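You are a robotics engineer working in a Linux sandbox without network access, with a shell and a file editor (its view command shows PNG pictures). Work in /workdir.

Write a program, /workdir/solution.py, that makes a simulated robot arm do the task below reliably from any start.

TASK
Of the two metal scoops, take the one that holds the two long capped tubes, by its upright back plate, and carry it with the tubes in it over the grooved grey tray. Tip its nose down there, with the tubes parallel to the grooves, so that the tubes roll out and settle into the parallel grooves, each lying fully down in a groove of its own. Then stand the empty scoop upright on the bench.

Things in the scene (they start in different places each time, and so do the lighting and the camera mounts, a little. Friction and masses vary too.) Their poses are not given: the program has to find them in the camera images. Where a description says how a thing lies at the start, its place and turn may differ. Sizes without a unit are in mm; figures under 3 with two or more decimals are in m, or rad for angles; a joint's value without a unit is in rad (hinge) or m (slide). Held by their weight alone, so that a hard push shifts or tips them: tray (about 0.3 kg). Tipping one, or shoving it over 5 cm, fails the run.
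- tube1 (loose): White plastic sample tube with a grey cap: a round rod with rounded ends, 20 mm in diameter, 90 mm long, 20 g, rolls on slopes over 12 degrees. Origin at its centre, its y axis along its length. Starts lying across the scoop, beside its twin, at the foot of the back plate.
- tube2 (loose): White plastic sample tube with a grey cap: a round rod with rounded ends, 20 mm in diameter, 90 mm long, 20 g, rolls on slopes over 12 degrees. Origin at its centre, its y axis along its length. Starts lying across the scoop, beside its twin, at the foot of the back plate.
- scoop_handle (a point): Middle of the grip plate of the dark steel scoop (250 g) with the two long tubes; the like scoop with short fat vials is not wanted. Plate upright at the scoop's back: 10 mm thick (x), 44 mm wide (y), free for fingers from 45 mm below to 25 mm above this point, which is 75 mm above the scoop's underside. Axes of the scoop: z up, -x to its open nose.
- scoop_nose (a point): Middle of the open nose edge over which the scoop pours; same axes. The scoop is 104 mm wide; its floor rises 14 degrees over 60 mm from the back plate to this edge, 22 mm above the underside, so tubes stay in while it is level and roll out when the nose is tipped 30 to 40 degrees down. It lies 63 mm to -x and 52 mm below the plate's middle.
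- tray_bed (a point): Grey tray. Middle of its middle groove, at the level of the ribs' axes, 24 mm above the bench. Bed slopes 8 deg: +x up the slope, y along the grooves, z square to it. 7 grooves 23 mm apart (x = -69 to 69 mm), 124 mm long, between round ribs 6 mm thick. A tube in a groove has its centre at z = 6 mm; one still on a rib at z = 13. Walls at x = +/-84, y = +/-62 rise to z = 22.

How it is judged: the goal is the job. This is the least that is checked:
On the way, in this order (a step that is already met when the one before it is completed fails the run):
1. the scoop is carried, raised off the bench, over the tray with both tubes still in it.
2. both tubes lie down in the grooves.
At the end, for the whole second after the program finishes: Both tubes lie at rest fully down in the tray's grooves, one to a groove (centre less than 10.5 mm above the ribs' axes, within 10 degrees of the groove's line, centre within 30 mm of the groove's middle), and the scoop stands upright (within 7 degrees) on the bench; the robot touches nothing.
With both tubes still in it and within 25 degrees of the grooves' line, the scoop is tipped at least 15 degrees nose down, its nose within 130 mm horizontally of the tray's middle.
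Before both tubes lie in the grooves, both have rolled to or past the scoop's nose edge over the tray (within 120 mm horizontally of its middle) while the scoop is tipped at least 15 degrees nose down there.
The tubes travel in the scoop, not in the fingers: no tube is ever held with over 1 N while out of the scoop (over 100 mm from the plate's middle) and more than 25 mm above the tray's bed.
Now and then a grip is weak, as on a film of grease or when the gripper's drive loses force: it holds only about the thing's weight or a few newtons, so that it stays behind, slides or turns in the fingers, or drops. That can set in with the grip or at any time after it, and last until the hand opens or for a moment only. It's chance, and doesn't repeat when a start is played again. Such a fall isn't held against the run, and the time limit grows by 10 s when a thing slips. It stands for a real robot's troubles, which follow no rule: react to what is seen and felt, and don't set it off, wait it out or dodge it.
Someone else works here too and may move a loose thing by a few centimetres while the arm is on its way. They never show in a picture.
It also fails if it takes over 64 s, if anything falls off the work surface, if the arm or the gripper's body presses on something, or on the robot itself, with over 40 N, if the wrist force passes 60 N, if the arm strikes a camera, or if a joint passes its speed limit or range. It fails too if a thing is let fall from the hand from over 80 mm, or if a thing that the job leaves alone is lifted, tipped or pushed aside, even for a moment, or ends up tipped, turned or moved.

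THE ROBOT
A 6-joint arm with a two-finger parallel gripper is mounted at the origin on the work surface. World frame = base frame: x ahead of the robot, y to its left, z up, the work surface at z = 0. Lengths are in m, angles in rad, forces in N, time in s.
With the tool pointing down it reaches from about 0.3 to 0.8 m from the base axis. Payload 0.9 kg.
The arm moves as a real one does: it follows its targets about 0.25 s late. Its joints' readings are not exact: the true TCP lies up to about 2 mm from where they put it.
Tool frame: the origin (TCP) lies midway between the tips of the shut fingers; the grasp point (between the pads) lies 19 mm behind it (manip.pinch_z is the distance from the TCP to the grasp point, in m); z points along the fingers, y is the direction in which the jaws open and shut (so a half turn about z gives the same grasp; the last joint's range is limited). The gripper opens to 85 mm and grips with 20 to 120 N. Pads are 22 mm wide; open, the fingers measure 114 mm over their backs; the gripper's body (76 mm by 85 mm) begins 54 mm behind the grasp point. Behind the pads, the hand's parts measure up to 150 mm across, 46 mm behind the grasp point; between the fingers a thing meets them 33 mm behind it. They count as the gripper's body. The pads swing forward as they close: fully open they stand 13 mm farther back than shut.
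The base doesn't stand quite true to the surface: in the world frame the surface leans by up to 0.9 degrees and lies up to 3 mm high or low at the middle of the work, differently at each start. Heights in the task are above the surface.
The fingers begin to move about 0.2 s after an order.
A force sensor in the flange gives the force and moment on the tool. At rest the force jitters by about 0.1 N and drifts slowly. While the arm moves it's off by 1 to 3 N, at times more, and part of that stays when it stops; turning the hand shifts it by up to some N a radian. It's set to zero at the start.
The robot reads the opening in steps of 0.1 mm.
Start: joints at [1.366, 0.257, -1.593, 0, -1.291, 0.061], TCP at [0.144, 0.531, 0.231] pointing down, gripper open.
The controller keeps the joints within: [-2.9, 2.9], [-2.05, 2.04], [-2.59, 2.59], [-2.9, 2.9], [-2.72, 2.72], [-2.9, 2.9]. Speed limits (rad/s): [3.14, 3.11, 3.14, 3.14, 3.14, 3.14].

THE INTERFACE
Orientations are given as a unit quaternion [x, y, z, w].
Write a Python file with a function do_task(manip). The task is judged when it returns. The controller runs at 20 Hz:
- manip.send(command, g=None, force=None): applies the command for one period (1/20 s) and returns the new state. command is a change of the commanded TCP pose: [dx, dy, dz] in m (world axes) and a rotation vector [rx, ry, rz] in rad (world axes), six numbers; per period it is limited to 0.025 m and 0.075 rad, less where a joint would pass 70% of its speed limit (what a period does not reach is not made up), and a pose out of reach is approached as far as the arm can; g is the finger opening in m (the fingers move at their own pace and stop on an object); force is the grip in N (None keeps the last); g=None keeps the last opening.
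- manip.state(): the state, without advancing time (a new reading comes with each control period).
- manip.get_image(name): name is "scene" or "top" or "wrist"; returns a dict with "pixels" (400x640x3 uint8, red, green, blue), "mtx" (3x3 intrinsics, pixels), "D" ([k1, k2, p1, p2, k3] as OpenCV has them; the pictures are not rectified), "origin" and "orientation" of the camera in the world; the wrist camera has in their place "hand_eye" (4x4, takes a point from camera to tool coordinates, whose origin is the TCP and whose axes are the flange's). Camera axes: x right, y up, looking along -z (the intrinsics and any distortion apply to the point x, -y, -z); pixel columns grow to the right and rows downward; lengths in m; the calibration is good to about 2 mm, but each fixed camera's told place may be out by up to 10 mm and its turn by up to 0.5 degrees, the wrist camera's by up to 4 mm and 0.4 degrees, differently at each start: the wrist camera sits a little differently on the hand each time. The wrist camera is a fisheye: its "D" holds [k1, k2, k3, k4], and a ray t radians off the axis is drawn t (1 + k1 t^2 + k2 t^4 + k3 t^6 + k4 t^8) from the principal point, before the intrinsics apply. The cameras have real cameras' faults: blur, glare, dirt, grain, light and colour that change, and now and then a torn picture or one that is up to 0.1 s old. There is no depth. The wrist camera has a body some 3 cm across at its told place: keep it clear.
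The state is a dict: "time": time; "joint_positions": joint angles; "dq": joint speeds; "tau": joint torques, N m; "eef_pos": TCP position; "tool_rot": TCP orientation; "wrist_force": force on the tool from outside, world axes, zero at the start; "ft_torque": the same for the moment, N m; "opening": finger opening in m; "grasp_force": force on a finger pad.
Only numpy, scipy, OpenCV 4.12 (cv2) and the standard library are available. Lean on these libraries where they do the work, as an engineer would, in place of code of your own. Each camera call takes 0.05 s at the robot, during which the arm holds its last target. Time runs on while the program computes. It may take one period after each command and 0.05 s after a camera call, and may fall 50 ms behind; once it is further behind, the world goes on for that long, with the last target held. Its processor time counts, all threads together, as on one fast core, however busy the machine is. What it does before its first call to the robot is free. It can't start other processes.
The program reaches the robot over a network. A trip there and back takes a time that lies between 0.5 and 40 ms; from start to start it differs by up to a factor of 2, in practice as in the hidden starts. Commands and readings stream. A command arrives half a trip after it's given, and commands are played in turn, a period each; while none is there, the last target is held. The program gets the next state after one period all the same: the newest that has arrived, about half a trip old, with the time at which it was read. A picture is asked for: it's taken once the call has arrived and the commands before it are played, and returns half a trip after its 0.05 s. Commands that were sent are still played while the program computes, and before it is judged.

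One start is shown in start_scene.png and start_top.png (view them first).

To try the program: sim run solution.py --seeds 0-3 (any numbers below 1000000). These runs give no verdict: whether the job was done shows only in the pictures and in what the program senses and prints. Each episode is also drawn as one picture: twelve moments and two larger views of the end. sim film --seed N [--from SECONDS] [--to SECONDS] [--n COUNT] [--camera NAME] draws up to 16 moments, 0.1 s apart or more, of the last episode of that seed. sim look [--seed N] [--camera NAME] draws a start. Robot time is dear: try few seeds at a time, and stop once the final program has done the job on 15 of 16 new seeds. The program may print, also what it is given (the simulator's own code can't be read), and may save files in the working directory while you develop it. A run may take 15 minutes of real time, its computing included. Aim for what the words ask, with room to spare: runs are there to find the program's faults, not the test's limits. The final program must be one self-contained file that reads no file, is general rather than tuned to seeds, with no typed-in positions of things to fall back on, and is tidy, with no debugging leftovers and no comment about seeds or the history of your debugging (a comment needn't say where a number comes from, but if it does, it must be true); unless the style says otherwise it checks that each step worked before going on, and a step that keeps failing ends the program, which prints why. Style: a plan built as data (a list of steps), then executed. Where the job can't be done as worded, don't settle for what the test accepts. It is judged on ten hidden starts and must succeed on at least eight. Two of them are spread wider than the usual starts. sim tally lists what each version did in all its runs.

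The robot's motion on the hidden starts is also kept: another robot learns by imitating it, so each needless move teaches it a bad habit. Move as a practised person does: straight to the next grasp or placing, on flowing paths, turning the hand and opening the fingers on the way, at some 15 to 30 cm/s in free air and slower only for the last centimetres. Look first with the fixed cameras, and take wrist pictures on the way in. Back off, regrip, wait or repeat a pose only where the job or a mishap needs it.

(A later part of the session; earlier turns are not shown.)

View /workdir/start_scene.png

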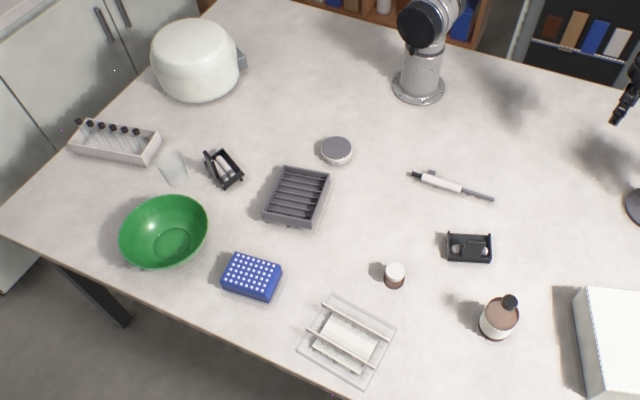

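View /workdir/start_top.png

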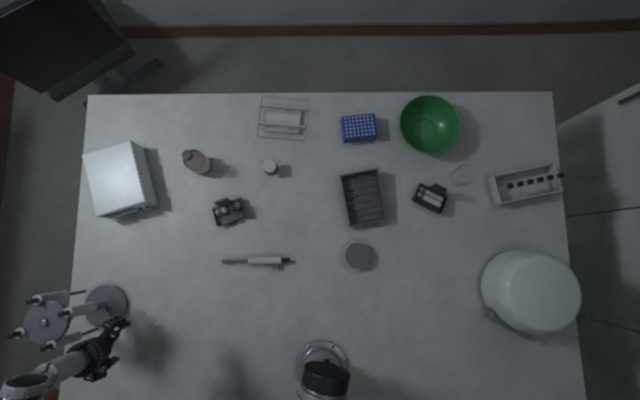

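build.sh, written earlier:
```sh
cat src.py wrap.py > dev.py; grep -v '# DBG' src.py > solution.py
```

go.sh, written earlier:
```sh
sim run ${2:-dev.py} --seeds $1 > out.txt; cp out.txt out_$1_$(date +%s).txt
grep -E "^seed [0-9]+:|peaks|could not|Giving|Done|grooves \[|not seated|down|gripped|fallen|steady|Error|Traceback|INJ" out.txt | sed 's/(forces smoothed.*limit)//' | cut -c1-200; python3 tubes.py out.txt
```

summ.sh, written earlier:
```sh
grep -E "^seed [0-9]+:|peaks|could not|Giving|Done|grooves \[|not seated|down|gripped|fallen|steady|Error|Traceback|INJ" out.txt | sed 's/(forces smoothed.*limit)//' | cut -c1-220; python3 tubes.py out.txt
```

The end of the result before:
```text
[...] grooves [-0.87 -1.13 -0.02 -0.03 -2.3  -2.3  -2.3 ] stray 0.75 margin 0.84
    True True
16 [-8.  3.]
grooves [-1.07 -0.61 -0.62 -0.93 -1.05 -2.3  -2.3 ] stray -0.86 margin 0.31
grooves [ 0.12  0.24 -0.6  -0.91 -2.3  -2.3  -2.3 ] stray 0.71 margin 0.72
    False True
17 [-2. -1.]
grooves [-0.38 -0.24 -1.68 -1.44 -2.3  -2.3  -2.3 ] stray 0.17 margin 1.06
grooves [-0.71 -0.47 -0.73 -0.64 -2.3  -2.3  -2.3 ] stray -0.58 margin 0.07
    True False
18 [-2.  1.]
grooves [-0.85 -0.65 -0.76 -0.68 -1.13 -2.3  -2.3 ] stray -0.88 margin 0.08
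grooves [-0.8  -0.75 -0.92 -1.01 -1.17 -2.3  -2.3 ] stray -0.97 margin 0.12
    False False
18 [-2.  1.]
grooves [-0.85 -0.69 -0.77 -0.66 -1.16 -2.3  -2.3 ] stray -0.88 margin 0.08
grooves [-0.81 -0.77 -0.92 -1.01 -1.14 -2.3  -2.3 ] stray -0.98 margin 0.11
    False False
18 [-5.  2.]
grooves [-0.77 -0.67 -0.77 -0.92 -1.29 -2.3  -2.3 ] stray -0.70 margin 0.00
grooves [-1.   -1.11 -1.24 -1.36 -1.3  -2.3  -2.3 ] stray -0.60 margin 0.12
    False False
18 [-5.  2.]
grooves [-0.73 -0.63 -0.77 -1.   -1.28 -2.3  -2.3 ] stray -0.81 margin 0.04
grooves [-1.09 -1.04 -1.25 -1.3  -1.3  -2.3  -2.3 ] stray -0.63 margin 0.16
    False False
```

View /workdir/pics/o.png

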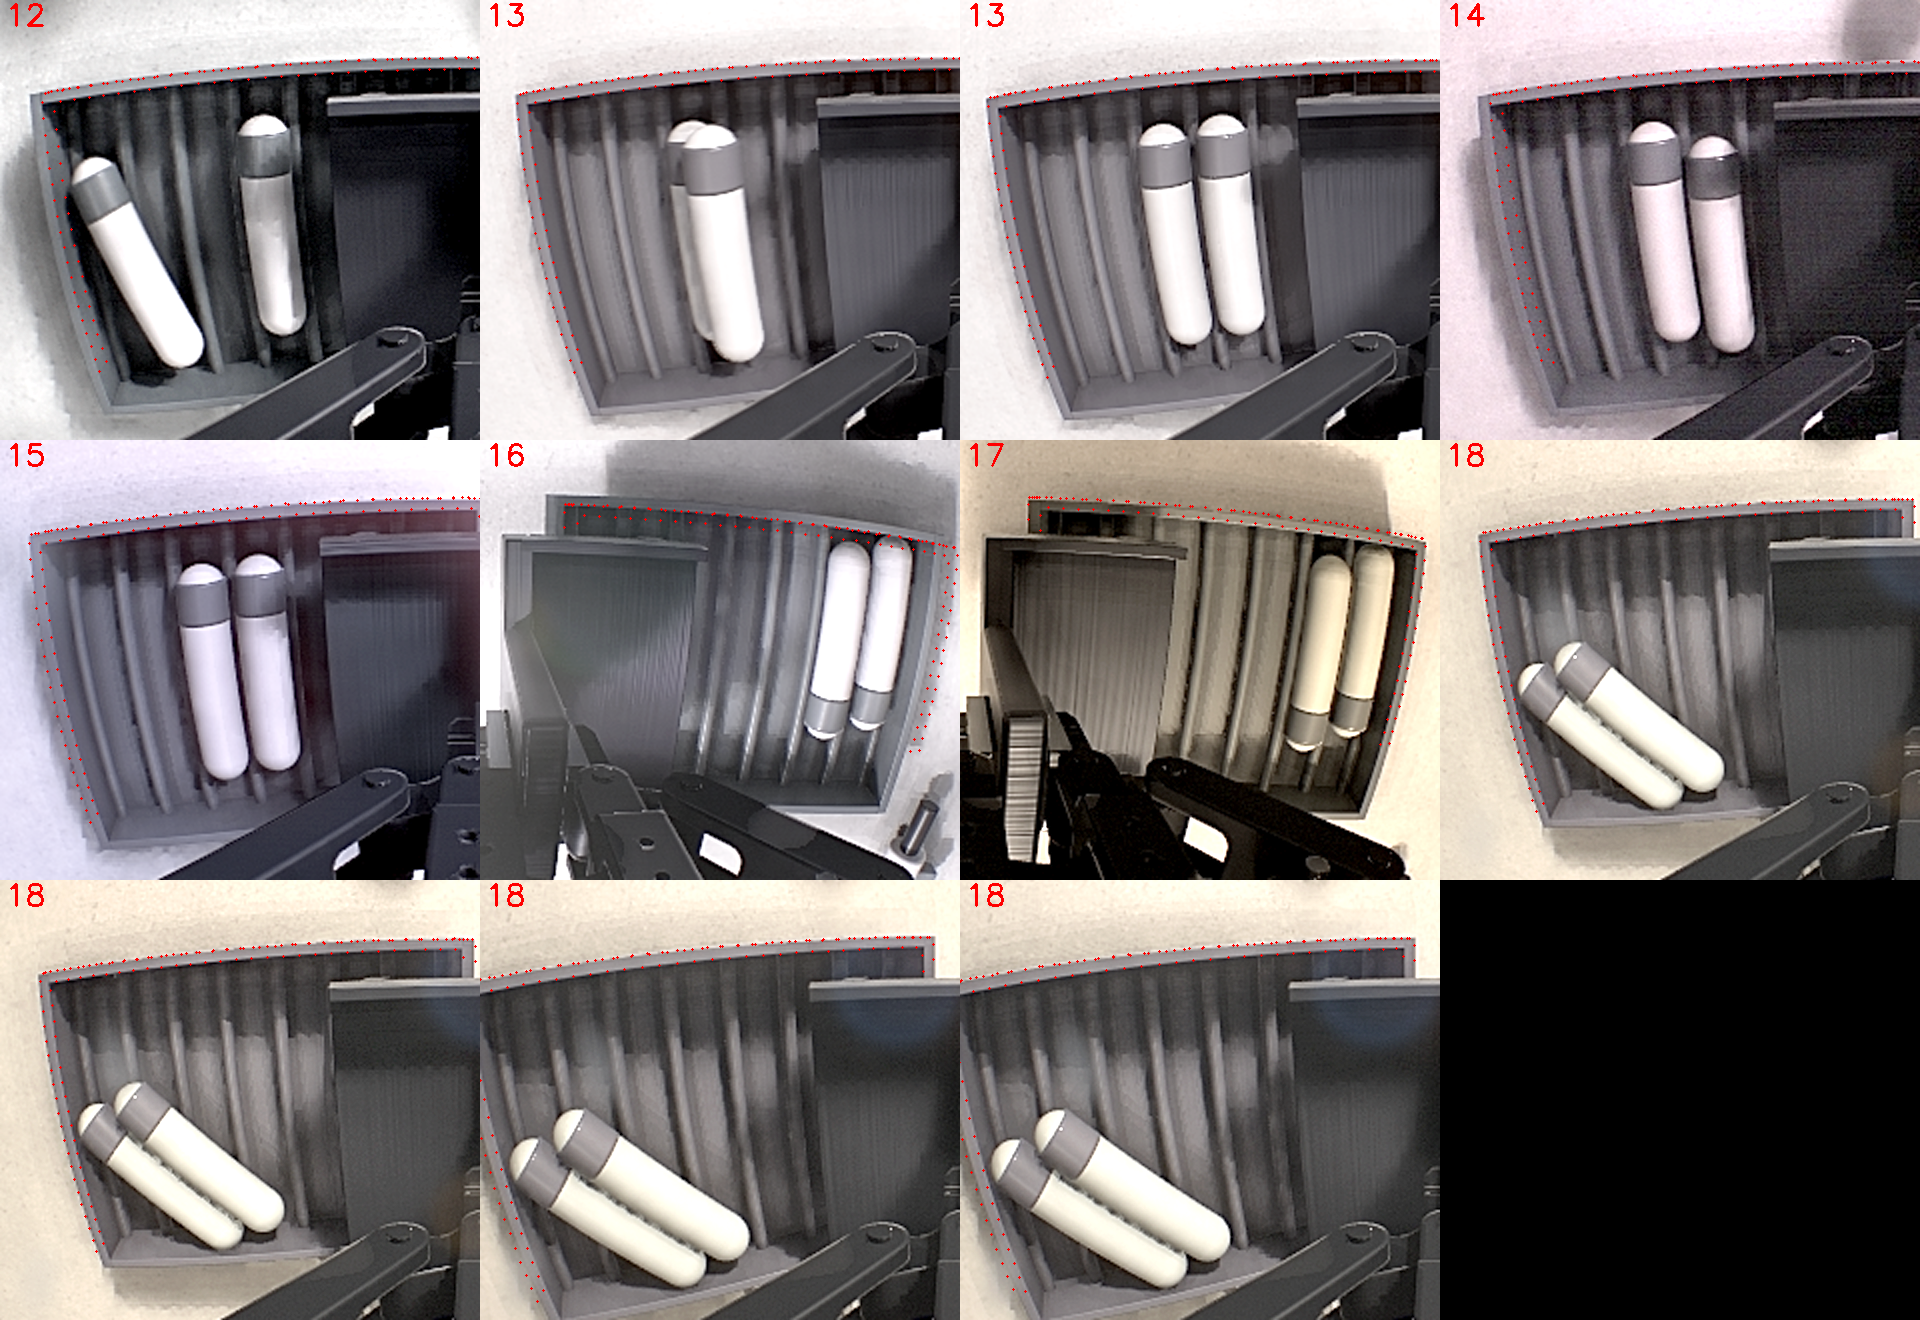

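```bash
cd /workdir && cat src.py; cat go.sh summ.sh build.sh; sim tally
```

```text
"""Pour two tubes from a scoop into the grooves of a tray, then stand the scoop on the bench.

The fixed cameras find the scoop and the tray. The wrist camera tracks both on the way in, by
fitting box models to the edges in its pictures. PLAN, at the end of the file, lists the steps.
"""
from collections import Counter, deque, namedtuple

import cv2
import numpy as np
from scipy.spatial.transform import Rotation

MM = 1e-3
inv, norm = np.linalg.inv, np.linalg.norm


class Failed(Exception):
    """A step did not work."""


class Bumped(Failed):
    """The wrist felt a contact, and the arm has stopped."""


class Hopeless(Failed):
    """Trying the step again would not help."""


class Slipped(Failed):
    """The scoop has moved in the fingers, or has left them."""


# ---------------------------------------------------------------- poses

def pose(xyz=(0, 0, 0), rotvec=(0, 0, 0)):
    T = np.eye(4)
    T[:3, :3] = cv2.Rodrigues(np.array(rotvec, float))[0]
    T[:3, 3] = xyz
    return T


def pose_from_quat(xyz, quat):
    return pose(xyz, Rotation.from_quat(quat).as_rotvec())


def apply(T, points):
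    return np.asarray(points) @ T[:3, :3].T + T[:3, 3]


def difference(A, B):
    """Shift and turn, in the common frame's axes, that take pose A to pose B."""
    turn = Rotation.from_matrix(B[:3, :3] @ A[:3, :3].T).as_rotvec()
    return np.r_[B[:3, 3] - A[:3, 3], turn]


def displaced(T, d):
    """Pose T after a shift and turn as difference() gives them."""
    out = pose(T[:3, 3] + d[:3], d[3:])
    out[:3, :3] = out[:3, :3] @ T[:3, :3]
    return out


def raised(T, height):
    return pose((0, 0, height)) @ T


def heading(T):
    return np.arctan2(T[1, 0], T[0, 0])


def lean(T):
    """Degrees by which the z axis is off the vertical."""
    return np.degrees(np.arccos(np.clip(T[2, 2], -1, 1)))


def level(T, height):
    return pose((T[0, 3], T[1, 3], height), (0, 0, heading(T)))


def apart(A, B):
    """Horizontal distance between two poses."""
    return norm(A[:2, 3] - B[:2, 3])


def grid(*axes):
    return np.stack(np.meshgrid(*axes, indexing="ij"), -1).reshape(-1, len(axes))


def spread(limit, step):
    n = int(round(limit / step))
    return np.arange(-n, n + 1) * step


def square(limit, step):
    return grid(spread(limit, step), spread(limit, step), [0])


def yaws(limit, step):
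    return grid([0], [0], np.radians(spread(limit, step)))


NO_TURN = np.zeros((1, 3))


# ---------------------------------------------------------------- shapes

def box(x, y, z, frame=np.eye(4)):
    """A box given by its limits in mm: (pose of its centre, half sizes)."""
    limits = np.sort(np.array([x, y, z], float)) * MM
    return frame @ pose(limits.mean(1)), np.diff(limits)[:, 0] / 2


class Shape:
    """A union of boxes, with points sampled along their edges."""

    def __init__(self, boxes, spacing):
        self.hulls = [apply(T, grid(*[np.linspace(-1, 1, 4)] * 3) * half) for T, half in boxes]
        self.to_box = np.array([inv(T) for T, _ in boxes])
        self.half = np.array([half for _, half in boxes])
        points, along = [], []
        for T, half in boxes:
            for axis in range(3):
                n = int(2 * half[axis] / spacing)
                for t, *signs in grid(np.linspace(-1, 1, 2 * n + 1)[1::2], (1, -1), (1, -1)):
                    points.append(apply(T, np.insert(signs, axis, t) * half))
                    along.append(T[:3, axis])
        self.points, self.along = np.array(points), np.array(along)

    def hides(self, T, eye, points):
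        """Which of the rays from eye through points meet the shape at pose T."""
        M, half = self.to_box @ inv(T), self.half[:, :, None]
        start = (M[:, :3, :3] @ eye + M[:, :3, 3])[:, :, None]
        ray = M[:, :3, :3] @ (points - eye).T + 1e-12
        a, b = (-half - start) / ray, (half - start) / ray
        enter, leave = np.minimum(a, b).max(1), np.maximum(a, b).min(1)
        return ((enter < leave) & (leave > 0)).any(0)

    def outline(self, T, eye):
        """Points on the silhouette, their edges' directions and outward normals, in the shape's frame."""
        own, eye = np.eye(4), apply(inv(T), eye)
        normal = np.cross(self.along, self.points - eye)
        normal /= norm(normal, axis=1, keepdims=True) + 1e-12
        front = self.hides(own, eye, self.points + 0.4 * MM * normal)
        keep = front != self.hides(own, eye, self.points - 0.4 * MM * normal)
        points, along = self.points[keep], self.along[keep]
        normal = np.where(front[keep, None], -normal[keep], normal[keep])
        clear = ~self.hides(own, eye, points + 3 * MM * normal)
        return points[clear], along[clear], normal[clear]

    def markings(self, view, T):
        """Evidence for a pose from within the outline."""
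        return 0.0


class Tray(Shape):
    """An open box with ribs. The inner edge of its light rim counts as outline too."""

    def __init__(self, outside, inside, ribs, spacing):
        super().__init__([outside], spacing)
        inner = Shape([inside], spacing)
        top = inner.points[:, 2] > inner.points[:, 2].max() - 1e-6
        points, along = inner.points[top], inner.along[top]
        self.rim = points, along, np.sign(points) * (1 - np.abs(along)) * [1, 1, 0]
        self.ribs = grid(ribs, spread(0.048, 0.012), [0.001])

    def outline(self, T, eye):
        return [np.vstack(pair) for pair in zip(super().outline(T, eye), self.rim)]

    def markings(self, view, T):
        """How much lighter the ribs are than the bed beside them."""
        lines = apply(T, self.ribs + grid([-0.005, -0.001, 0.001, 0.005], [0], [0])[:, None])
        ridge = np.array([-0.5, 0.5, 0.5, -0.5]) @ np.log(sample(view.grey, view.project(lines)) + 0.1)
        seen = view.sees(lines[0]) & view.sees(lines[-1])
        return 0.5 * np.sum(np.clip(ridge, -0.3, 0.3) * seen) / (seen.sum() + 5)


def hand_shape(opening):
    """What the gripper hides from the wrist camera, in the tool frame."""
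    g = opening / MM / 2
    boxes = [box((-21, 21), (-75, 75), (-130, -66))]
    for s in (1, -1):
        boxes += [box((-14, 14), (s * (g - 3), s * (g + 17)), (-45, 2)),
                  box((-19, 19), (s * (g - 3), s * (g + 42)), (-70, -42))]
    return Shape(boxes, np.inf)


# The scoop's origin is on its underside, below the middle of the plate.
SCOOP_FLOOR = pose((-0.005, 0, 0.008), (0, np.radians(14), 0))
SCOOP = Shape([box((-5, 5), (-22, 22), (24, 100)),                     # plate
               box((-5, 5), (-52, 52), (0, 24)),                       # back wall
               box((-56, -48), (-51, 51), (0, 16)),                    # foot
               box((-60.5, 0), (-52, 52), (-5, 0), SCOOP_FLOOR),       # floor
               box((-60.5, 0), (49, 52), (-5, 19), SCOOP_FLOOR),       # side walls
               box((-60.5, 0), (-52, -49), (-5, 19), SCOOP_FLOOR)], 0.004)
NOSE = np.array([-0.063, 0, 0.0225])

# The tray's frame is that of its sloping bed.
TRAY_SLOPE = 8
TRAY_BED = pose((0, 0, 0.024), (0, -np.radians(TRAY_SLOPE), 0))
GROOVES = spread(0.069, 0.023)
TRAY = Tray(box((-89, 89), (-66, 66), (-12, 22)), box((-84, 84), (-62, 62), (-12, 22)),
            np.linspace(-0.0805, 0.0805, 8), 0.006)

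# ---------------------------------------------------------------- pictures

MIN_EDGE_POINTS = 40
# score ranks rival fits in one picture; share is the part of the outline that lies on an edge.
Fit = namedtuple("Fit", "score share pose")

# Standard deviations (shift, turn) that hold a fit to the pose that is expected.
SEEN_FROM_AFAR = np.array([0.1, 0.1, 0.001, 0.003, 0.003, 1.0])
STANDING = np.array([0.1, 0.1, 0.006, 0.01, 0.01, 1.0])
FALLEN = np.array([0.1, 0.1, 0.03, 0.2, 0.2, 1.0])
JUST_GRIPPED = np.array([0.01, 0.004, 0.0003, 0.003, 0.003, 0.005])
IN_HAND = np.array([0.004, 0.0002, 0.01, 0.002, 0.02, 0.002])


def sample(image, uv):
    return cv2.remap(image, np.asarray(uv, np.float32), None, cv2.INTER_LINEAR, borderMode=cv2.BORDER_REPLICATE)


class View:
    """A picture with its camera's pose and lens."""

    def __init__(self, image, opening=None):
        self.K, self.D = np.array(image["mtx"], float), np.array(image["D"], float)
        on_wrist = "hand_eye" in image
        if on_wrist:
            self.lens, self.mount, blur, black = cv2.fisheye, np.array(image["hand_eye"]), 1.2, 0.5
        else:
            self.lens, self.mount, blur, black = cv2, pose_from_quat(image["origin"], image["orientation"]), 0.7, 0.15
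        self.place(np.eye(4))
        self.grey = cv2.cvtColor(image["pixels"], cv2.COLOR_RGB2GRAY).astype(np.float32)
        self.grey /= max(np.percentile(self.grey[::8, ::8], 75), 1.0)
        smooth = np.log(cv2.GaussianBlur(self.grey, (0, 0), blur) + black)
        gx, gy = cv2.Sobel(smooth, -1, 1, 0, scale=1 / 8), cv2.Sobel(smooth, -1, 0, 1, scale=1 / 8)
        size = cv2.magnitude(gx, gy) + 0.04
        self.slope = cv2.merge([gx / size, gy / size])
        self.clear = np.pad(np.ones(np.array(self.grey.shape) - 12, np.uint8), 6)
        if on_wrist:
            self.blank(hand_shape(opening), self.base)

    def blank(self, shape, T):
        """Disregard the part of the picture that this shape covers."""
        for hull in shape.hulls:
            corners = cv2.convexHull(np.int32(np.round(self.project(apply(T, hull)))))
            for layer in (self.clear, self.slope):
                cv2.fillConvexPoly(layer, corners, 0)
                cv2.polylines(layer, [corners], True, 0, 4)

    def place(self, base, velocity=np.zeros(3)):
        """Put what the camera is mounted on at this pose."""
        T = base @ self.mount
        self.base, self.velocity = base, velocity
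        self.eye, self.to_camera = T[:3, 3], inv(T @ np.diag([1.0, -1, -1, 1]))

    def project(self, points):
        p, zero = apply(self.to_camera, points).reshape(-1, 1, 3), np.zeros(3)
        return self.lens.projectPoints(p, zero, zero, self.K, self.D)[0].reshape(np.shape(points)[:-1] + (2,))

    def ahead(self, points):
        return apply(self.to_camera, points)[:, 2] > 0.4 * norm(points - self.eye, axis=1)

    def sees(self, points):
        return self.ahead(points) & (sample(self.clear, self.project(points)[None])[0] > 0)

    def edges(self, shape, T):
        """The outline: points in the shape's frame, their outward normals in the picture, and which are seen."""
        points, along, normal = shape.outline(T, self.eye)
        uv, onward, out = self.project(apply(T, [points, points + MM * along, points + MM * normal]))
        across = (onward - uv)[:, ::-1] * [1, -1]
        across *= np.sign((across * (out - uv)).sum(1, keepdims=True))
        across /= norm(across, axis=1, keepdims=True) + 1e-9
        return points, across, self.sees(apply(T, points))

    def jacobian(self, T, points):
        """Pixels of a body's points, and their change with a shift and turn of the body."""
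        world = apply(T, points)
        uv, *moved = self.project(world + np.vstack([np.zeros(3), MM * np.eye(3)])[:, None])
        shift = np.stack([(m - uv) / MM for m in moved], 2)
        return uv, np.dstack([shift, np.cross((world - T[:3, 3])[:, None], shift)])

    def flattened(self, T, size, cell):
        """The xy plane of frame T seen square on: columns along x and rows along y, from its origin."""
        H = (self.to_camera @ T)[:3, [0, 1, 3]] * [cell, cell, 1]
        maps = self.lens.initUndistortRectifyMap(self.K, self.D, inv(H), np.eye(3), size, cv2.CV_32FC1)
        return cv2.remap(self.grey, *maps, cv2.INTER_LINEAR, borderMode=cv2.BORDER_REPLICATE)


def best_of(results):
    return max(results, key=lambda result: result[0])


def search(view, shape, T, shifts, turns, most=90):
    """The best of the given shifts and turns of pose T: (edge score, pose)."""
    results = [(-1.0, T)]
    for turn in turns:
        turned = displaced(T, np.r_[0, 0, 0, turn])
        points, normal, _ = view.edges(shape, turned)
        if not view.ahead(apply(turned, points)).all():
            continue
        pick = np.linspace(0, len(points) - 1, min(most, len(points))).astype(int)
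        uv, J = view.jacobian(turned, points[pick])
        where = np.float32(shifts) @ np.float32(J[:, :, :3].reshape(-1, 3).T) + np.float32(uv.ravel())
        where = where.reshape(len(shifts), -1, 2)
        match = sample(view.slope, where).reshape(len(shifts), -1) @ np.float32(normal[pick].ravel())
        score = match / (0.8 * sample(view.clear, where).sum(1) + 0.2 * len(pick))
        results.append((float(score.max()), displaced(T, np.r_[shifts[score.argmax()], turn])))
    return best_of(results)


def edge_offsets(view, uv, normal, reach):
    """Pixels along each normal to the best dark-to-light step within reach, and the step's height."""
    steps = spread(reach + 1, 0.5)
    line, side = uv[:, None] + steps[:, None] * normal[:, None], normal[:, None, ::-1] * [1, -1]
    profile = sum(sample(view.grey, line + k * side) for k in (-1, 0, 1)) / 3
    rise, at = profile[:, 3:] - profile[:, :-3], (steps[3:] + steps[:-3]) / 2
    best = np.argmax(rise * np.exp(-0.5 * (at / reach) ** 2), 1)
    near = np.maximum(rise, 0) ** 2 * (np.abs(at - at[best, None]) < 1.1)
    return (near @ at) / (near.sum(1) + 1e-9), rise[np.arange(len(uv)), best]


def refine(view, shape, T, expected, doubt, reaches=(2, 2)):
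    """Fit the outline to the edges near it."""
    for reach in reaches:
        points, normal, seen = view.edges(shape, T)
        if seen.sum() < MIN_EDGE_POINTS:
            return Fit(0.0, 0.0, T)
        uv, J = view.jacobian(T, points[seen])
        A = np.einsum("ni,nij->nj", normal[seen], J)
        offset, strength = edge_offsets(view, uv, normal[seen], reach)
        pull, d = difference(T, expected) / doubt ** 2, np.zeros(6)
        for _ in range(4):
            weight = 0.5 * np.clip(strength / 0.15, 0, 1) ** 2 / (1 + ((offset - A @ d) / (0.3 * reach)) ** 2)
            d = np.linalg.solve(A.T * weight @ A + np.diag(doubt ** -2), A.T * weight @ offset + pull)
        T = displaced(T, d)
    score, share = np.clip(strength / [[0.3], [0.08]], 0, 1) @ np.exp(-0.5 * (offset - A @ d) ** 2) / len(A)
    return Fit(score + shape.markings(view, T), share, T)


def locate(view, shape, T, expected, doubt, span=0.06, turn=15):
    """Rival fits for a thing near pose T in a wrist picture. Rims and shadows put false edges beside
    the true ones, which fit well at a false distance, so several distances are tried."""
    fits = [refine(view, shape, T, expected, doubt, (3, 2))]
    if fits[0].share > 0.85:
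        T = fits[0].pose
    else:
        _, turned = search(view, shape, T, square(span, 0.004), yaws(turn, 5))
        _, shifted = search(view, shape, T, square(0.8 * span, 0.0015), NO_TURN, 130)
        _, T = best_of(search(view, shape, P, square(0.006, 0.0015), yaws(2, 2), 200) for P in (turned, shifted))
    ray = view.eye - T[:3, 3]
    for rise in spread(0.01, 0.005):
        _, P = search(view, shape, pose(ray * rise / ray[2]) @ T, square(0.007, 0.001), NO_TURN, 200)
< truncated lines 353-754 >
            return
        d = difference(self.held, T)
        self.odd_pictures = self.odd_pictures + 1 if abs(d[2]) > 0.008 or abs(d[4]) > 0.08 else 0
        if self.odd_pictures >= 2 or d[2] > 0.014:
            self.held, self.odd_pictures, self.first_grip = T, 0, False
            self.arm.stop_at(self.arm.commanded)
            raise Slipped("the scoop has moved %.0f mm in the fingers" % (norm(d[:3]) / MM))

    def watch_tray(self, view):
        self.watch_grip(view)
        if apart(view.base, self.tray.pose) < 0.16:
            self.tray.update(view, self.arm.time)

    def tubes_seated(self):
        for _ in range(2):
            view = self.arm.picture()
            self.watch_grip(view)
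            _, tray = search(view, TRAY, self.tray.pose, square(0.012, 0.001), NO_TURN, 200)
            if two_grooves_filled(view, tray) or two_grooves_filled(view, self.tray.pose):
                return True
            self.settle(0.001)
        return False

    def choose_grasp(self):
        """Of the two grasps across the plate, the nearer one that leaves the last joint room to pour."""
        def cost(grasp):
            twists = [joints_for(T @ grasp)[5] for T in (self.scoop.pose, self.over_tray(*STEEP))]
            room = JOINT_LIMITS[5] - np.abs(twists).max()
            return abs(twists[0] - self.arm.joints[5]) + 30 * max(0.3 - room, 0)

        at = (0, 0, GRIP_HEIGHT - self.manip.pinch_z)
        return min((pose(at, (0, 0, side * np.pi / 2)) @ DOWN for side in (1, -1)), key=cost)

    # -- the steps of the plan

    def survey(self):
        views = [View(self.manip.get_image(name)) for name in ("top", "scene")]
        tray = spot(views, TRAY, TRAY_KERNELS, 2, TRAY_BED, ribs_in)[0]
        scoops = [s for s in spot(views, SCOOP, SCOOP_KERNELS, 4) if s.score > 0.5 and apart(s.pose, tray.pose) > 0.09]
        if not scoops or tray.score < 0.42:
            raise Failed("the fixed cameras do not show both a scoop and the tray")
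        wanted, *self.other_scoops = sorted(scoops, key=lambda s: -s.score - tubes_in(views[0], s.top_pose))
        self.scoop, self.tray = Sighting(SCOOP, wanted.pose), Sighting(TRAY, tray.pose)
        print("scoop", fmt(self.scoop.pose), "tray", fmt(self.tray.pose))  # DBG

    def grip(self):
        arm, grasp, tubes = self.arm, self.choose_grasp(), []

        def above(height):
            return lambda: self.scoop.pose @ raised(grasp, height)

        def look(view):
            if self.scoop.update(view, arm.time):
                tubes.append(tubes_in(view, self.scoop.pose))

        arm.opening, hover, poised = OPEN, above(0.115), above(0.06)
        dq = joints_for(hover()) - arm.joints
        turn = dq[0] - dq[5]    # as the last joint's range allows, which may be the long way round
        if abs(turn) > 2:
            halfway = displaced(arm.lead, np.r_[(hover() - arm.lead)[:3, 3], 0, 0, turn] / 2)
            self.move(lambda: halfway, 0.3, 1.0)
        if abs(turn) > 0.5 or apart(arm.lead, hover()) > 0.04:
            self.move(hover, 0.3, 1.0, look=look, near=0.15)
        if not self.move(poised, 0.06 if self.scoop.doubt is FALLEN else 0.12, look=look, until=self.in_line(poised, self.scoop, 0.007)):
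            self.scoop.update(arm.picture(), arm.time, span=0.11, turn=45)
            raise Failed("the wrist camera has lost the scoop")
        print("tubes", np.round(tubes, 2))  # DBG
        if np.median(tubes or [0]) > 0.1:
            self.poured = False
        elif self.home is None:
            if self.other_scoops:
                self.scoop = Sighting(SCOOP, self.other_scoops.pop(0).pose)
            raise Failed("this scoop does not hold the two long tubes")
        self.move(above(0), 0.04 if self.scoop.doubt is FALLEN else 0.1, look=look)
        self.settle(0.008)
        self.close_on_plate(grasp)

    def close_on_plate(self, grasp):
        arm = self.arm
        arm.opening = 0
        self.stay(lambda: arm.state["grasp_force"] > 0.7 * GRIP_FORCE and arm.state["opening"] < 0.012, bump=40)
        if not (0.007 < arm.state["opening"] < 0.012 and arm.state["grasp_force"] > GRIP_FORCE / 2):
            raise Failed("the fingers have no firm hold of the plate")
        self.held = inv(grasp)
        self.held[:3, 3] = (inv(arm.tool) @ self.scoop.pose)[:3, 3]
        view = arm.picture()
        view.place(np.eye(4))
        _, share, T = self.fit_held(view, self.held, JUST_GRIPPED, SIDEWAYS, NO_TURN)
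        print("gripped %.2f" % share, np.round(difference(self.held, T) / MM, 1), np.round(difference(inv(grasp), self.held) / MM, 1))  # DBG
        if share > 0.6:
            if abs(T[0, 3] - self.held[0, 3]) > 0.008:
                raise Failed("the plate is off the middle of the pads")
            self.held[1, 3] = T[1, 3]       # closing has centred the plate between the pads
        self.set_gauge(view)
        self.first_grip, self.weak, self.standing, self.odd_pictures = self.home is None, False, False, 0
        if self.home is None:
            self.home = arm.tool @ self.held
        arm.forces.clear()

    def lift(self):
        scoop = self.arm.lead @ self.held
        if scoop[2, 3] < CARRY_HEIGHT - 0.005:
            self.move(self.holding(level(scoop, CARRY_HEIGHT)), 0.18, 0.5, look=self.watch_grip, bump=25)
        self.arm.forces.clear()     # the bench no longer presses back

    def carry(self):
        if self.arm.lead[2, 3] > self.pouring(ENTERING)()[2, 3] or not self.at_tray():
            self.move(self.pouring(ABOVE), 0.24, look=self.watch_tray)
        entering = self.pouring(ENTERING)
        if not self.move(entering, 0.06, 0.4, look=self.watch_tray, until=self.in_line(entering, self.tray, 0.006)):
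            view = self.arm.picture()
            self.watch_grip(view)
            self.tray.update(view, self.arm.time, span=0.11, turn=45)
            raise Failed("the wrist camera has lost the tray")

    def pour(self):
        if self.poured:     # tubes lie in the tray already: keep above them
            self.move(self.pouring(COMB_FROM), 0.06, 0.4, look=self.watch_grip)
        else:
            self.move(self.pouring(LOW), 0.06, 0.4, look=self.watch_tray)
            self.move(self.pouring(TIPPED), 0.06, 0.4, look=self.watch_grip)
            self.poured = True
        self.move(self.pouring(POURED), 0.1, 0.4)
        self.settle(0.005)

    def seat(self):
        """Check the tubes. If need be tip further, for one that has stuck, and then comb the tray."""
        remedies = [[STEEP], [COMB_FROM, COMB_TO, COMB_FROM], [COMB_TO, COMB_FROM]]
        while not self.tubes_seated():
            if not remedies:
                raise Hopeless("the tubes do not both lie in grooves, even after combing")
            print("not seated", remedies[0])  # DBG
            for place in remedies.pop(0):
                self.move(self.pouring(place), 0.07, 0.4, look=self.watch_grip)
            self.settle(0.002)
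        self.seated = True

    def stand(self):
        arm = self.arm
        if self.at_tray():
            self.move(self.pouring(LEAVING), 0.15, 0.8, look=self.watch_grip)
        if apart(arm.lead @ self.held, self.home) > 0.02:
            self.move(self.holding(raised(self.home, CARRY_HEIGHT)), 0.28, look=self.watch_grip)
        try:
            if (arm.lead @ self.held)[2, 3] > self.home[2, 3] + 0.012:
                self.move(self.holding(raised(self.home, 0.012)), 0.16, look=self.watch_grip)
            if self.first_grip:
                self.move(self.holding(self.home), 0.04, bump=TOUCH)
                self.settle(0.001, bump=TOUCH)
            else:
                self.settle(0.003)
                self.move(self.holding(raised(self.home, -0.014)), 0.015, bump=TOUCH)
                self.settle(0.001, bump=TOUCH)
        except Bumped:
            if (arm.tool @ self.held)[2, 3] > self.home[2, 3] + 0.02:
                raise
        print("down", np.round(difference(self.home, arm.tool @ self.held) / MM, 1), np.round(arm.state["wrist_force"], 1))  # DBG
        self.scoop = Sighting(SCOOP, self.home)

    def let_go(self):
        """Open the fingers and draw them back until they are clear of the plate."""
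        arm = self.arm
        self.held, arm.opening = None, OPEN
        if not self.stay(lambda: arm.state["opening"] > 0.024, bump=np.inf):
            raise Failed("the fingers do not open")
        arm.forces.clear()
        rise = np.clip(self.scoop.pose[2, 3] + 0.125 - arm.lead[2, 3], 0.02, 0.07)
        clear = arm.lead @ pose((0, 0, -rise))
        self.move(lambda: clear, 0.2, bump=40)

    def check_standing(self):
        self.settle(0.01)
        if not any(self.scoop.update(self.arm.picture(), self.arm.time) for _ in range(3)):
            raise Slipped("the scoop does not stand where it was put")
        self.standing = True

    # -- the steps after a mishap

    def ease_off(self):
        up = raised(self.arm.lead, 0.01)
        self.move(lambda: up, 0.06, bump=40)
        self.steady()

    def steady(self):
        """Come to rest and see how the scoop now sits in the fingers."""
        self.settle(0.003, bump=40)
        self.arm.forces.clear()
        T = self.held_now(self.arm.picture())
        print("steady", None if T is None else np.round(difference(self.held, T) / MM, 1))  # DBG
        if T is None and self.arm.state["grasp_force"] < 0.5:
            self.held = None
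            raise Slipped("the scoop has left the fingers")
        if T is not None and norm(difference(self.held, T)[:3]) > 0.003:
            self.held, self.first_grip = T, False

    def find_fallen(self):
        arm, self.scoop = self.arm, Sighting(SCOOP, self.last_felt)
        self.let_go()
        overhead = pose((*self.last_felt[:2, 3], 0.2), (0, 0, heading(arm.lead))) @ DOWN @ pose((-0.02, 0, 0))
        self.move(lambda: overhead, 0.2)
        self.settle(0.002)
        floor = 0.026 if apart(self.last_felt, self.tray.pose) < 0.11 else 0
        _, share, T = locate_fallen(arm.picture(), self.last_felt, 0.036 + 0.3 * self.last_speed, floor)
        print("fallen %.2f" % share, fmt(T), "felt", fmt(self.last_felt))  # DBG
        if share < 0.72:
            raise Failed("the fallen scoop is not to be seen on its feet")
        self.standing = lean(T) < 4 and abs(T[2, 3] - self.home[2, 3]) < 0.012
        self.scoop = Sighting(SCOOP, T, STANDING if self.standing else FALLEN)


# ---------------------------------------------------------------- the plan

Step = namedtuple("Step", "name action tries")

SURVEY = Step("find the scoop and the tray", Job.survey, 3)
GRIP = Step("grip the scoop by its plate", Job.grip, 4)
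LIFT = Step("lift the scoop", Job.lift, 4)
CARRY = Step("carry it over the tray", Job.carry, 4)
POUR = Step("tip the tubes out", Job.pour, 4)
SEAT = Step("see each tube into a groove", Job.seat, 3)
STAND = Step("stand the scoop on the bench", Job.stand, 4)
LET_GO = Step("let go", Job.let_go, 2)
CHECK = Step("see that the scoop stands", Job.check_standing, 2)
EASE = Step("ease off", Job.ease_off, 3)
STEADY = Step("steady the scoop", Job.steady, 4)
FIND = Step("find the fallen scoop", Job.find_fallen, 2)

PLAN = [SURVEY, GRIP, LIFT, CARRY, POUR, SEAT, STAND, LET_GO, CHECK]


def replan(job, step, why):
    """The steps that finish the job after this one has failed."""
    rest = PLAN[PLAN.index(STAND if job.seated else CARRY):]
    if step is SURVEY:
        return PLAN
    if step is GRIP:
        return [LET_GO, GRIP, LIFT] + rest
    if job.held is None:
        return [FIND, GRIP, LIFT] + rest
    if not isinstance(why, Slipped):
        return [EASE] + ([] if job.at_tray() else [LIFT]) + rest
    if job.seated or job.at_tray():
        return [STEADY] + rest
    return [STEADY, STAND, LET_GO, GRIP, LIFT] + rest


def do_task(manip):
    job, steps, failures, giving_up = Job(manip), deque(PLAN), Counter(), False
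    while steps and not (job.seated and job.standing):
        step = steps.popleft()
        try:
            step.action(job)
        except Failed as why:
            failures[step] += 1
            print("%.1f s: could not %s: %s" % (job.arm.time, step.name, why))
            if isinstance(why, Bumped) and job.at_tray():
                job.clearance += 3
            if giving_up:
                break
            if failures[step] < step.tries and not isinstance(why, Hopeless):
                steps = deque(replan(job, step, why))
            else:
                print("Giving up: the step '%s' keeps failing." % step.name)
                steps, giving_up = deque([] if job.held is None else [EASE, STAND, LET_GO]), True
    if job.seated and job.standing:
        print("Done: the tubes lie in the grooves and the scoop stands on the bench.")
sim run ${2:-dev.py} --seeds $1 > out.txt; cp out.txt out_$1_$(date +%s).txt
grep -E "^seed [0-9]+:|peaks|could not|Giving|Done|grooves \[|not seated|down|gripped|fallen|steady|Error|Traceback|INJ" out.txt | sed 's/(forces smoothed.*limit)//' | cut -c1-200; python3 tubes.py out.txt
grep -E "^seed [0-9]+:|peaks|could not|Giving|Done|grooves \[|not seated|down|gripped|fallen|steady|Error|Traceback|INJ" out.txt | sed 's/(forces smoothed.*limit)//' | cut -c1-220; python3 tubes.py out.txt
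cat src.py wrap.py > dev.py; grep -v '# DBG' src.py > solution.py
versions 1-6: 26 runs
version 7, dev.py: 9 runs, on seeds 7-15; peak wrist force 12 N, highest fall 24 mm, largest shift of a thing to be left alone 0 mm
version 8, dev_i6.py: 1 runs, on seeds 6; peak wrist force 11 N, highest fall 15 mm, largest shift of a thing to be left alone 0 mm
version 9, dev_i7.py: 1 runs, on seeds 7; peak wrist force 11 N, highest fall 83 mm, largest shift of a thing to be left alone 0 mm
version 10, dev_i10.py: 1 runs, on seeds 10; peak wrist force 20 N, highest fall 8 mm, largest shift of a thing to be left alone 0 mm
version 11, dev_i11.py: 1 runs, on seeds 11; peak wrist force 17 N, highest fall 23 mm, largest shift of a thing to be left alone 0 mm
version 12, dev_i14.py: 1 runs, on seeds 14; peak wrist force 5 N, highest fall 53 mm, largest shift of a thing to be left alone 0 mm
version 13, dev_i15.py: 1 runs, on seeds 15; peak wrist force 19 N, highest fall 47 mm, largest shift of a thing to be left alone 0 mm
version 14, dev_i10.py: 1 runs, on seeds 10; peak wrist force 11 N, highest fall 23 mm, largest shift of a thing to be left alone 0 mm
version 15, dev_i11.py: 1 runs, on seeds 11; peak wrist force 20 N, highest fall 20 mm, largest shift of a thing to be left alone 0 mm
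version 16, dev_i4.py: 1 runs, on seeds 4; peak wrist force 14 N, highest fall 20 mm, largest shift of a thing to be left alone 0 mm
version 17, dev_i5.py: 1 runs, on seeds 5; peak wrist force 50 N, highest fall 20 mm, largest shift of a thing to be left alone 0 mm
version 18, dev_skew.py: 3 runs, on seeds 16-18; peak wrist force 7 N, highest fall 39 mm, largest shift of a thing to be left alone 0 mm
The program as it stands hasn't run.
```

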